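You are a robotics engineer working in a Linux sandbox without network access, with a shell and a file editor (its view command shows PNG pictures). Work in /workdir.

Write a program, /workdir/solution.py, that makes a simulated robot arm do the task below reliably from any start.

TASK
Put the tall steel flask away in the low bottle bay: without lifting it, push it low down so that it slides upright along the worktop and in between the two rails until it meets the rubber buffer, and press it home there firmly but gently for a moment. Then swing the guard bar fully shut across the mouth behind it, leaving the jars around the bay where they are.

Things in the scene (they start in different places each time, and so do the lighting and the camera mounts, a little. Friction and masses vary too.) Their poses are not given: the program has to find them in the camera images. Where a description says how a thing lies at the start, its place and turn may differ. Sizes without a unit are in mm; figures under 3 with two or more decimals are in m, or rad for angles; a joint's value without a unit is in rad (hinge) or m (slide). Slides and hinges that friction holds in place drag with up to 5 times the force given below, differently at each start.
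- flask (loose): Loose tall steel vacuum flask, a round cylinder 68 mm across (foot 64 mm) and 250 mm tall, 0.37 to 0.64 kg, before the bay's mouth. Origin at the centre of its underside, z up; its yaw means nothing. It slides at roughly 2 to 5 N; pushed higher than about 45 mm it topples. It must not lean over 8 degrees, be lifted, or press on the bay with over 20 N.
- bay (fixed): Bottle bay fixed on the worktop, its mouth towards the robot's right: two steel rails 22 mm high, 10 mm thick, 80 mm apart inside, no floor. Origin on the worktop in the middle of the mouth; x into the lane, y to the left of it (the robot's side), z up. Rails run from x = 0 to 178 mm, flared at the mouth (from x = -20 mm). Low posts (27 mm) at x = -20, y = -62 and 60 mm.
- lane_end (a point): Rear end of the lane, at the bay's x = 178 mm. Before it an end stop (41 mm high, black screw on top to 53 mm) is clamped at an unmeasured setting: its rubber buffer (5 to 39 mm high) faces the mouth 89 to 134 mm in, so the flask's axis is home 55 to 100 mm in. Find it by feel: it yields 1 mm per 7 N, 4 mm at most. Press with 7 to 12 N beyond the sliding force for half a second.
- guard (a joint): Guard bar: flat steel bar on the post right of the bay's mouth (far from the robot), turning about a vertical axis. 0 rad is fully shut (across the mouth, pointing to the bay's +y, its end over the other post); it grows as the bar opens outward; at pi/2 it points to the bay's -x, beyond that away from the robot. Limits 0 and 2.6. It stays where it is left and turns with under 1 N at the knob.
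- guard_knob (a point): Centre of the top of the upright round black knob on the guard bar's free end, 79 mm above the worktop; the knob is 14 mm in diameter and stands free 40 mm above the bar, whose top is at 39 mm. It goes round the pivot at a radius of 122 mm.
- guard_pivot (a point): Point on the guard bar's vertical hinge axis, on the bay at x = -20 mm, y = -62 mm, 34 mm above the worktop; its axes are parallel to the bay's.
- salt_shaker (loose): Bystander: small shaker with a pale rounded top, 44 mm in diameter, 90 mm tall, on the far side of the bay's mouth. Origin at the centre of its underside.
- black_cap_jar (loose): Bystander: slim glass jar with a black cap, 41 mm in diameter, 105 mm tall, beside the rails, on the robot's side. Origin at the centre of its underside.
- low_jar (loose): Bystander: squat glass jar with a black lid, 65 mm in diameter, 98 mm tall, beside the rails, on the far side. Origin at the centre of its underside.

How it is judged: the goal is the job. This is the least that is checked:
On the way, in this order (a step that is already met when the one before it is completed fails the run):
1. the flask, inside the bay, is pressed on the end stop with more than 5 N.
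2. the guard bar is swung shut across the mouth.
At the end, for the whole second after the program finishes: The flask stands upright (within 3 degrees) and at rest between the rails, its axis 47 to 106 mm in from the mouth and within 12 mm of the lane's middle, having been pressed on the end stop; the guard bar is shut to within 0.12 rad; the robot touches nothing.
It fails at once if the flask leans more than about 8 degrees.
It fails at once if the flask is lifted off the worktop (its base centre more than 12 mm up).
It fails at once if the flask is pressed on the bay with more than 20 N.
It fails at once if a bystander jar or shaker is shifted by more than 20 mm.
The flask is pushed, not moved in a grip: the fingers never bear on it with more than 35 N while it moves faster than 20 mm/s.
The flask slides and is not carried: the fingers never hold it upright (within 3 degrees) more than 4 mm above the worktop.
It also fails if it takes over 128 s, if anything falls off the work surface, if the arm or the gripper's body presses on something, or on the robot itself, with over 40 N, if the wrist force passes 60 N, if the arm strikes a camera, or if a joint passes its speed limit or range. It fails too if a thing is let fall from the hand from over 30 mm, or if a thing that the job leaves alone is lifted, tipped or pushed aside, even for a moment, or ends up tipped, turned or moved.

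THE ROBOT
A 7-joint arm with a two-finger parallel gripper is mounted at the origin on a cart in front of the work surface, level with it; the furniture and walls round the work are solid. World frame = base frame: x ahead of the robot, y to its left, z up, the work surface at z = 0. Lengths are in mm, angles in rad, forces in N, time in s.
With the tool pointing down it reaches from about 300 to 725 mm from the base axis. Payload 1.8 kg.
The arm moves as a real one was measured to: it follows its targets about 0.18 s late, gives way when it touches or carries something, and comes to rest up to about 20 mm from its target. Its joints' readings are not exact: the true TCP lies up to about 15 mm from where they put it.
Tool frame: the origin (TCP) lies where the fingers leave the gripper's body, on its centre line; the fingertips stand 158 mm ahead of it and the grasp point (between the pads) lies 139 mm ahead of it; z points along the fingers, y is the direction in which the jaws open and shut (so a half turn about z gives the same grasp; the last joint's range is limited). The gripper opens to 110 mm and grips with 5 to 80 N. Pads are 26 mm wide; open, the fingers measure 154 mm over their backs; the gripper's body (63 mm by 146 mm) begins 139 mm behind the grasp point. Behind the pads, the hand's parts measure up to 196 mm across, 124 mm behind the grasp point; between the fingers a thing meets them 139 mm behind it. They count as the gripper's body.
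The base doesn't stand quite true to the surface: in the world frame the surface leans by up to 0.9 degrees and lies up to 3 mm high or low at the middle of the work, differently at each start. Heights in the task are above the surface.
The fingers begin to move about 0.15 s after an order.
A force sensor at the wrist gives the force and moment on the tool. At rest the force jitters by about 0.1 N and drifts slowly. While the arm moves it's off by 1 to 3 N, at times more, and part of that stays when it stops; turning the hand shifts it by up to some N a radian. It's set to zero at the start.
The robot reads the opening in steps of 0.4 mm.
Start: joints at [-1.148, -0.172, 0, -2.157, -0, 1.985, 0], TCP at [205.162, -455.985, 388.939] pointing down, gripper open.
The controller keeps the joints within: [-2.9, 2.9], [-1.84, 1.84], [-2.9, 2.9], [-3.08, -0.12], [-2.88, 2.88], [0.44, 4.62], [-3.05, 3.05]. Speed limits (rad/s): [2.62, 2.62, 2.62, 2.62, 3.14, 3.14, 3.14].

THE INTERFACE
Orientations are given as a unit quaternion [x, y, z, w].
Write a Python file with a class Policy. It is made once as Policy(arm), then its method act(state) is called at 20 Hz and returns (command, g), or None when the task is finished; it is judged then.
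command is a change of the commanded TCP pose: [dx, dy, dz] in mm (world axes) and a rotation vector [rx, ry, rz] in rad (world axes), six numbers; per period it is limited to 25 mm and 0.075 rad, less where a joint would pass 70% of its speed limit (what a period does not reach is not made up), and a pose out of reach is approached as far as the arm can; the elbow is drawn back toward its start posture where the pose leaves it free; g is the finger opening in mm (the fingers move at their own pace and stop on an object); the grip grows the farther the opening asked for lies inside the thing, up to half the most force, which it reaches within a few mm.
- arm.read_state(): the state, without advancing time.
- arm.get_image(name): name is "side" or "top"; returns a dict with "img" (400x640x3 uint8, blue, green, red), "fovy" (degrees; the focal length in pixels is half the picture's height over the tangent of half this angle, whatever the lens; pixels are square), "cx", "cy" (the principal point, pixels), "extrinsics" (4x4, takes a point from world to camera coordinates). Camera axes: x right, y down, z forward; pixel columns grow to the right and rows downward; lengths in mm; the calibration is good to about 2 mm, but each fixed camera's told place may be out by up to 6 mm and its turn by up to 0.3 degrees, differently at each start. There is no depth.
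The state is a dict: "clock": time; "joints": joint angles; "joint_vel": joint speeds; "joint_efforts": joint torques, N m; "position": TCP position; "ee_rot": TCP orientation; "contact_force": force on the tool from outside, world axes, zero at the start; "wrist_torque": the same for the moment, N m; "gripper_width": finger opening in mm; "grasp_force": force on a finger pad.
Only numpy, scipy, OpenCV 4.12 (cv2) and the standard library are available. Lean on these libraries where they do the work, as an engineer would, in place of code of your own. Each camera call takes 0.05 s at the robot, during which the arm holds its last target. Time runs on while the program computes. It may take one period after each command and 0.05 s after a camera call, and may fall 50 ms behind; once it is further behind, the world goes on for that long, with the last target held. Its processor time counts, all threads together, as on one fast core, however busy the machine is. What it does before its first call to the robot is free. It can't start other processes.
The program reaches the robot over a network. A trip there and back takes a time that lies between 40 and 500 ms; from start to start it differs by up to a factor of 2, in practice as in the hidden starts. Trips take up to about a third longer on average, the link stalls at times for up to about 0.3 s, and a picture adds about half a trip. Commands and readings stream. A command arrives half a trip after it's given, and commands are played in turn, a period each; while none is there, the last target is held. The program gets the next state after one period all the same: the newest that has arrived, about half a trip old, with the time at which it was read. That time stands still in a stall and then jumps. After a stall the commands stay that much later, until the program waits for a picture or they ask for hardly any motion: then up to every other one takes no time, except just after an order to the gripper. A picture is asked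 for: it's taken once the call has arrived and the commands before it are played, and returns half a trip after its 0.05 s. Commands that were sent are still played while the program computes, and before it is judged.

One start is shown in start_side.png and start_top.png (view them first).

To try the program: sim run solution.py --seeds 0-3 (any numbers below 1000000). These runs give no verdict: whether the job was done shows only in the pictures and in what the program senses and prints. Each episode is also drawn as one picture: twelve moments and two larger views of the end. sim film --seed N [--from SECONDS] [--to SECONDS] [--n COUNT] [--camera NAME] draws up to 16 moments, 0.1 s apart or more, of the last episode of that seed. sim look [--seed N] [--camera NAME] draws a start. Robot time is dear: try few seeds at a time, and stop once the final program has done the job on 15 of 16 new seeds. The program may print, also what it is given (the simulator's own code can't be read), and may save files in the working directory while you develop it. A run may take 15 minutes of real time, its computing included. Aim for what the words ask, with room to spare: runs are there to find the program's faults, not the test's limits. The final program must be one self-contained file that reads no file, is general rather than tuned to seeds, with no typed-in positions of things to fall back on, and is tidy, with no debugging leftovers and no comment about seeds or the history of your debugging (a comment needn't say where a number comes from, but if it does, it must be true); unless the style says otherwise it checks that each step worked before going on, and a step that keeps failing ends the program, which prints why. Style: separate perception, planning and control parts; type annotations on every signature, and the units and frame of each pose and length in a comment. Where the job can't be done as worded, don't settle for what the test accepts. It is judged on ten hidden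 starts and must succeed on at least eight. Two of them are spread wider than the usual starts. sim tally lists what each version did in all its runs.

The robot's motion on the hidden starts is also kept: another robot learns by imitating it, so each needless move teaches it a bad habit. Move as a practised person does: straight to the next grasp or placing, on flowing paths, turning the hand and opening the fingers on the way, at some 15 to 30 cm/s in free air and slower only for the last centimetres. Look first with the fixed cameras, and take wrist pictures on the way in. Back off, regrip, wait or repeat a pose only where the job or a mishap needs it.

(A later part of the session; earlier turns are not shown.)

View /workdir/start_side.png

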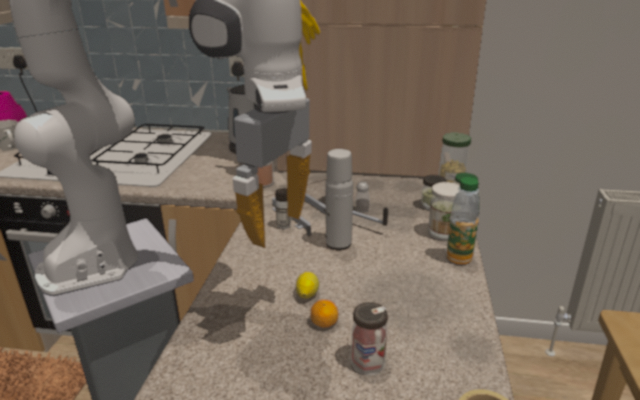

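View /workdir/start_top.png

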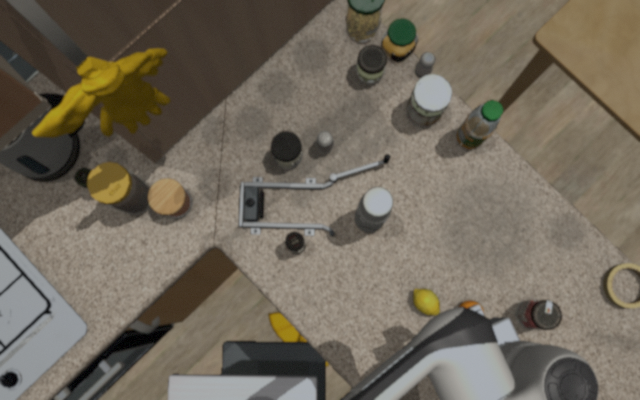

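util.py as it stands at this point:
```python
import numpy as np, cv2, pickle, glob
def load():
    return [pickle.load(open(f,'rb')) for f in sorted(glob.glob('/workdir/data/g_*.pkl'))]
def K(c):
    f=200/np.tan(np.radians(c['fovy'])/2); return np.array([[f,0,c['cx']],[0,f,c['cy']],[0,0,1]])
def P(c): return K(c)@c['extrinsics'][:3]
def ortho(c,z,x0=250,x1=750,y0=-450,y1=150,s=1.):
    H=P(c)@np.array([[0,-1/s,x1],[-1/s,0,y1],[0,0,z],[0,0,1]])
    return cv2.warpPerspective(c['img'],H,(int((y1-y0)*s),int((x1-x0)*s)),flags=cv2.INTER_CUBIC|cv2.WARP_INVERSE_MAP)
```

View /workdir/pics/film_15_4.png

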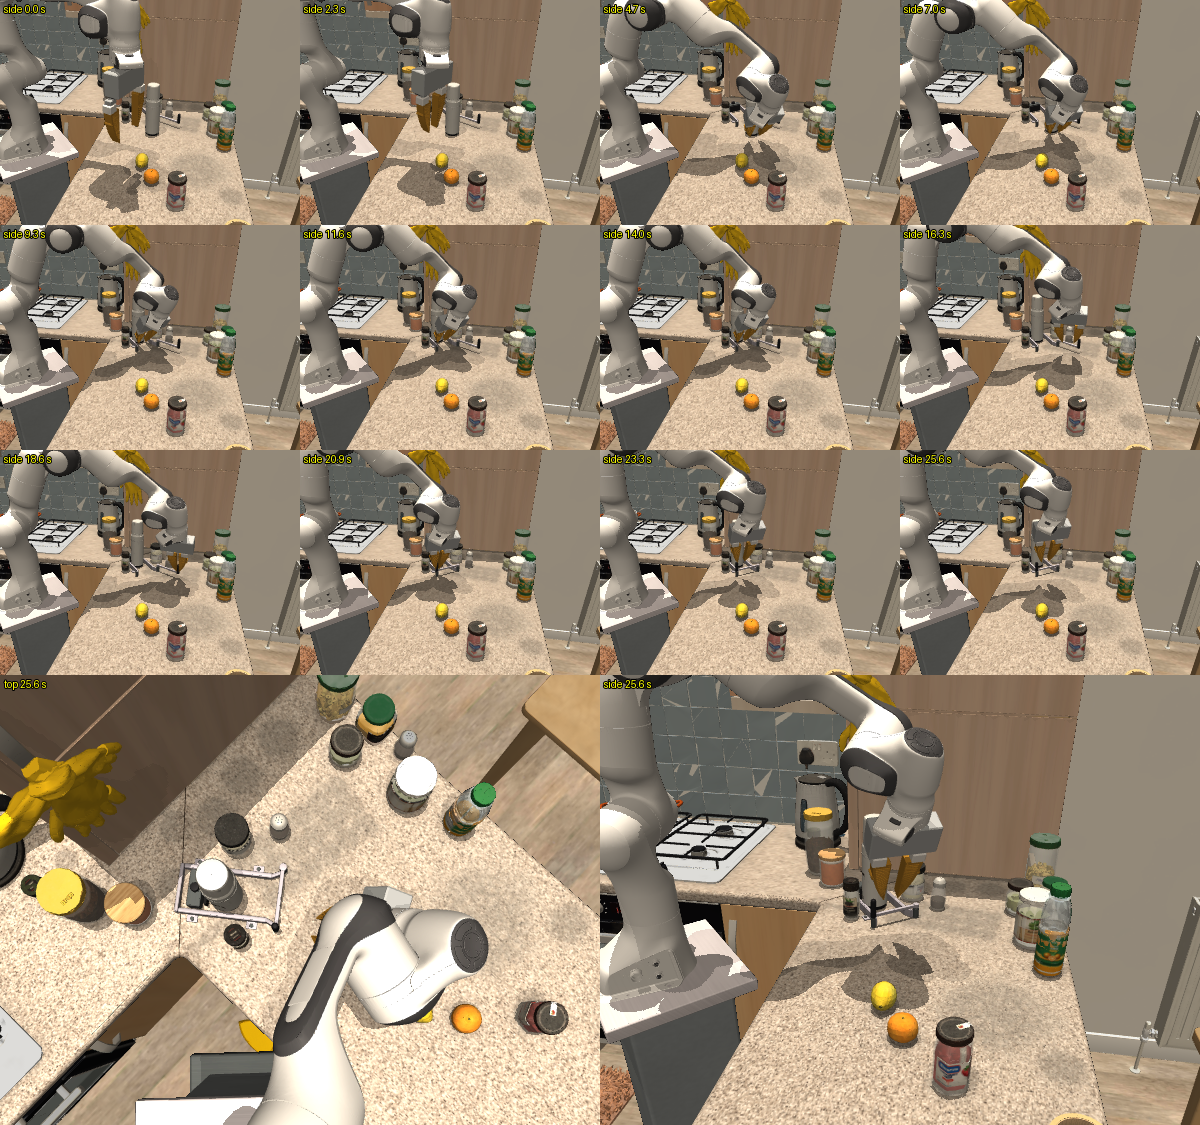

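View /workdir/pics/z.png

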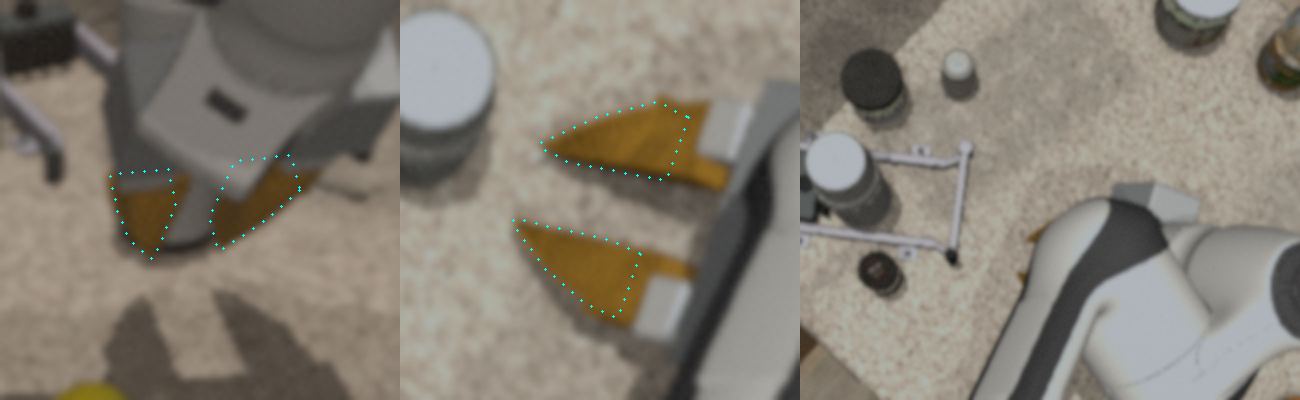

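```bash
cd /workdir; for s in $(seq 100 159); do sim look --seed $s --camera top >/dev/null; done; cat > lk.py <<'E'
DBG={}
exec(compile(open('p_head.py').read()+open('p_perc.py').read(),'x','exec'))
import util
c=dict(util.load()[1]['top'])
for s in range(100,160):
    c['img']=cv2.imread('pics/look_%d.png'%s);v=View(c)
    try:
        b=find_bay(v);f=find_flask(v,b,(-280,-40),120);g=find_guard(v,b)
    except StepFailed as e: print(s,e,DBG);continue
    pl=v.plan_view(v.amber,np.array([250,-450,30.]),1,(140,130));ys,xs=np.nonzero(pl>1.0);lem=np.array([xs.mean()+250,ys.mean()-450]) if len(xs) else np.zeros(2)
    fb=b.from_scene(f);h=np.arctan2(-fb[1],-.6*fb[0])+b.yaw;tip=f[:2]-82*np.array([np.cos(h),np.sin(h)])
    print(s,b.origin[:2].round(),'%.2f g%.2f'%(b.yaw,g),fb[:2].round(),f[:2].round(),'lem',lem.round(),'%.0f'%np.linalg.norm(tip-lem),'%.2f %.2f %.2f'%(DBG['bay'],DBG['flask'],DBG['guard'][0]))
E
python3 lk.py
```

```text
[ WARN:0@0.244] global loadsave.cpp:275 findDecoder imread_('pics/look_100.png'): can't open/read file: check file path/integrity
Traceback (most recent call last):
  File "/workdir/lk.py", line 6, in <module>
    c['img']=cv2.imread('pics/look_%d.png'%s);v=View(c)
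                                                ~~~~^^^
  File "x", line 84, in __init__
AttributeError: 'NoneType' object has no attribute 'astype'
```

```bash
cd /workdir; ls pics | tr '\n' ' '; sim look --seed 100 --camera top; python3 -c "
import cv2;print(cv2.imread('pics/look_3.png').shape)"
```

```text
film_14_3.png film_14_4.png film_15_4.png look_1.png look_10.png look_11.png look_12.png look_13.png look_14.png look_15.png look_16.png look_17.png look_18.png look_19.png look_2.png look_20.png look_21.png look_22.png look_23.png look_24.png look_25.png look_26.png look_27.png look_28.png look_29.png look_3.png look_30.png look_31.png look_32.png look_33.png look_34.png look_35.png look_36.png look_37.png look_38.png look_39.png look_4.png look_40.png look_41.png look_42.png look_43.png look_44.png look_45.png look_46.png look_47.png look_48.png look_49.png look_5.png look_50.png look_51.png look_52.png look_53.png look_54.png look_55.png look_56.png look_57.png look_58.png look_59.png look_6.png look_60.png look_61.png look_62.png look_63.png look_7.png look_8.png look_9.png o.png s.png z.png picture: /workdir/pics/look_64.png
(400, 640, 3)
```

```bash
cd /workdir; sed -i 's/range(100,160)/range(4,64)/' lk.py; python3 lk.py
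```

```text
4 [520. -96.] 1.41 g2.04 [-93.  27.] [ 479. -184.] lem [ 321. -375.] 166 0.47 0.97 0.57
5 [544. -70.] 1.52 g1.81 [-92.  44.] [ 495. -159.] lem [ 314. -371.] 197 0.60 0.83 0.68
6 [ 487. -211.] 1.52 g1.83 [-101.   28.] [ 455. -310.] lem [ 343. -400.] 76 0.59 0.75 0.69
7 [ 542. -148.] 1.66 g1.81 [-94.   3.] [ 548. -242.] lem [ 313. -368.] 242 0.50 0.94 0.61
8 [ 519. -122.] 1.45 g1.86 [-119.   40.] [ 465. -236.] lem [ 336. -396.] 124 0.60 0.93 0.69
9 [ 584. -116.] 1.55 g1.87 [-119.   36.] [ 545. -235.] lem [ 345. -395.] 184 0.59 0.84 0.67
10 [ 436. -229.] 1.53 g1.86 [-95.   3.] [ 428. -323.] lem [ 307. -362.] 121 0.71 0.87 0.75
11 [ 534. -137.] 1.46 g1.90 [-118.   28.] [ 493. -251.] lem [ 324. -390.] 146 0.72 1.03 0.79
12 [ 519. -187.] 1.65 g1.95 [-113.   14.] [ 513. -301.] lem [ 325. -389.] 178 0.60 0.91 0.70
13 [ 475. -146.] 1.49 g1.81 [-114.    6.] [ 459. -259.] lem [ 304. -381.] 148 0.71 0.98 0.80
14 [ 491. -157.] 1.53 g2.01 [-128.   44.] [ 442. -284.] lem [ 306. -372.] 94 0.66 0.91 0.76
15 [ 461. -159.] 1.55 g1.93 [-98.  25.] [ 434. -256.] lem [ 317. -403.] 111 0.65 0.87 0.74
16 [ 437. -201.] 1.43 g1.88 [-132.   25.] [ 393. -328.] lem [ 316. -399.] 42 0.62 0.94 0.71
17 [ 495. -131.] 1.57 g1.92 [-113.   60.] [ 435. -244.] lem [ 335. -381.] 88 0.61 0.73 0.70
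18 [ 478. -181.] 1.61 g2.01 [-110.   35.] [ 447. -292.] lem [ 326. -381.] 86 0.63 0.95 0.81
19 [ 499. -250.] 1.58 g1.91 [-136.   47.] [ 453. -386.] lem [ 318. -386.] 119 0.59 0.89 0.74
20 [517. -42.] 1.66 g1.94 [-120.   33.] [ 494. -164.] lem [ 303. -372.] 209 0.56 0.88 0.73
21 [ 528. -250.] 1.49 g1.83 [-109.   21.] [ 497. -356.] lem [ 326. -385.] 147 0.59 0.76 0.70
22 [ 567. -112.] 1.45 g2.01 [-111.    2.] [ 552. -222.] lem [ 312. -378.] 240 0.56 0.91 0.72
23 [ 457. -129.] 1.47 g1.82 [-101.   -1.] [ 448. -229.] lem [ 328. -374.] 130 0.62 0.94 0.73
24 [ 519. -100.] 1.53 g2.00 [-104.   24.] [ 491. -203.] lem [ 334. -379.] 161 0.62 0.86 0.75
25 [ 473. -140.] 1.58 g1.88 [-110.   39.] [ 435. -251.] lem [ 323. -360.] 81 0.54 0.90 0.61
26 [ 523. -133.] 1.49 g1.93 [-103.   27.] [ 488. -233.] lem [ 340. -371.] 128 0.61 0.79 0.69
27 [ 509. -242.] 1.44 g1.84 [-132.   44.] [ 448. -368.] lem [ 335. -378.] 85 0.62 0.90 0.71
28 [ 455. -169.] 1.64 g1.86 [-101.   48.] [ 415. -273.] lem [ 309. -397.] 82 0.49 0.81 0.67
29 [ 542. -225.] 1.44 g1.81 [-129.   49.] [ 476. -347.] lem [ 338. -389.] 89 0.69 0.75 0.83
30 [530. -41.] 1.71 g2.02 [-138.    7.] [ 542. -179.] lem [ 335. -381.] 243 0.62 0.90 0.70
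31 [ 482. -216.] 1.68 g1.95 [-121.   36.] [ 459. -340.] lem [ 338. -391.] 97 0.69 0.78 0.77
32 [ 509. -195.] 1.55 g2.03 [-138.   34.] [ 472. -332.] lem [0. 0.] 599 0.52 0.91 0.71
33 [ 495. -142.] 1.64 g1.94 [-107.   42.] [ 461. -252.] lem [ 305. -377.] 128 0.69 0.95 0.77
34 [ 525. -189.] 1.55 g1.90 [-105.   28.] [ 495. -293.] lem [ 348. -375.] 112 0.64 0.84 0.71
35 [ 486. -182.] 1.43 g1.81 [-132.   52.] [ 416. -305.] lem [ 338. -381.] 28 0.72 0.91 0.75
36 [562. -74.] 1.64 g1.95 [-101.   35.] [ 533. -177.] lem [ 327. -374.] 209 0.71 0.93 0.78
37 [ 512. -159.] 1.59 g1.99 [-110.   12.] [ 503. -269.] lem [ 323. -383.] 171 0.59 0.90 0.69
38 [ 502. -209.] 1.58 g1.83 [-109.   30.] [ 473. -318.] lem [ 308. -398.] 132 0.64 0.92 0.75
39 [ 550. -186.] 1.68 g1.88 [-125.   12.] [ 552. -311.] lem [ 338. -381.] 211 0.66 0.80 0.75
40 [ 480. -123.] 1.49 g2.04 [-94.  31.] [ 442. -214.] lem [ 327. -378.] 119 0.44 0.69 0.68
41 [523. -95.] 1.61 g1.99 [-118.   27.] [ 501. -214.] lem [ 340. -386.] 165 0.66 0.93 0.81
42 [510. -57.] 1.68 g1.96 [-128.    8.] [ 517. -185.] lem [ 317. -368.] 224 0.66 0.79 0.70
43 [ 460. -159.] 1.40 g2.01 [-89.   3.] [ 441. -246.] lem [ 299. -378.] 133 0.62 0.96 0.71
44 [ 460. -162.] 1.62 g2.02 [-114.    4.] [ 461. -275.] lem [ 322. -378.] 139 0.67 0.87 0.73
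45 [ 548. -110.] 1.45 g2.03 [-116.   27.] [ 507. -221.] lem [ 304. -374.] 183 0.60 0.87 0.67
46 [ 514. -146.] 1.68 g1.99 [-104.   47.] [ 478. -255.] lem [ 306. -378.] 140 0.71 0.93 0.81
47 [563. -93.] 1.61 g1.91 [-100.   53.] [ 514. -195.] lem [0. 0.] 530 0.59 0.76 0.65
48 [541. -87.] 1.45 g2.05 [-118.   18.] [ 508. -202.] lem [ 325. -379.] 183 0.61 0.88 0.71
49 [ 459. -153.] 1.44 g1.96 [-97.  38.] [ 409. -244.] lem [ 339. -372.] 67 0.65 1.00 0.80
50 [ 524. -117.] 1.53 g1.91 [-94.  10.] [ 510. -211.] lem [ 337. -384.] 181 0.64 0.80 0.69
51 [ 516. -188.] 1.65 g1.89 [-104.    0.] [ 525. -292.] lem [ 316. -377.] 215 0.67 0.89 0.78
52 [ 562. -182.] 1.60 g1.83 [-112.   50.] [ 516. -296.] lem [ 337. -391.] 135 0.64 0.74 0.68
53 [ 527. -102.] 1.60 g1.89 [-114.   10.] [ 520. -217.] lem [ 310. -379.] 215 0.58 0.85 0.65
54 [ 501. -155.] 1.51 g1.86 [-102.   40.] [ 455. -254.] lem [ 323. -386.] 106 0.63 0.87 0.74
55 [ 502. -172.] 1.61 g1.85 [-114.   27.] [ 480. -287.] lem [ 337. -389.] 117 0.64 0.78 0.71
56 [ 507. -190.] 1.55 g1.98 [-116.   46.] [ 458. -305.] lem [ 320. -382.] 92 0.65 0.91 0.82
57 [ 562. -102.] 1.65 g1.86 [-123.   50.] [ 522. -229.] lem [ 318. -378.] 182 0.61 0.89 0.71
58 [ 569. -114.] 1.45 g2.00 [-96.   2.] [ 556. -209.] lem [ 314. -378.] 246 0.57 0.89 0.67
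59 [ 542. -188.] 1.48 g1.91 [-134.   32.] [ 498. -318.] lem [ 316. -382.] 146 0.65 0.90 0.85
60 [ 497. -214.] 1.42 g1.88 [-123.   39.] [ 440. -330.] lem [ 315. -382.] 79 0.65 0.92 0.75
61 [ 503. -157.] 1.46 g1.93 [-125.   46.] [ 443. -276.] lem [ 321. -372.] 78 0.61 0.93 0.72
62 [ 525. -108.] 1.41 g1.87 [-105.   27.] [ 481. -208.] lem [ 308. -375.] 162 0.50 0.79 0.63
63 [ 431. -206.] 1.51 g2.00 [-83.  19.] [ 408. -288.] lem [ 323. -394.] 61 0.57 0.86 0.69
```

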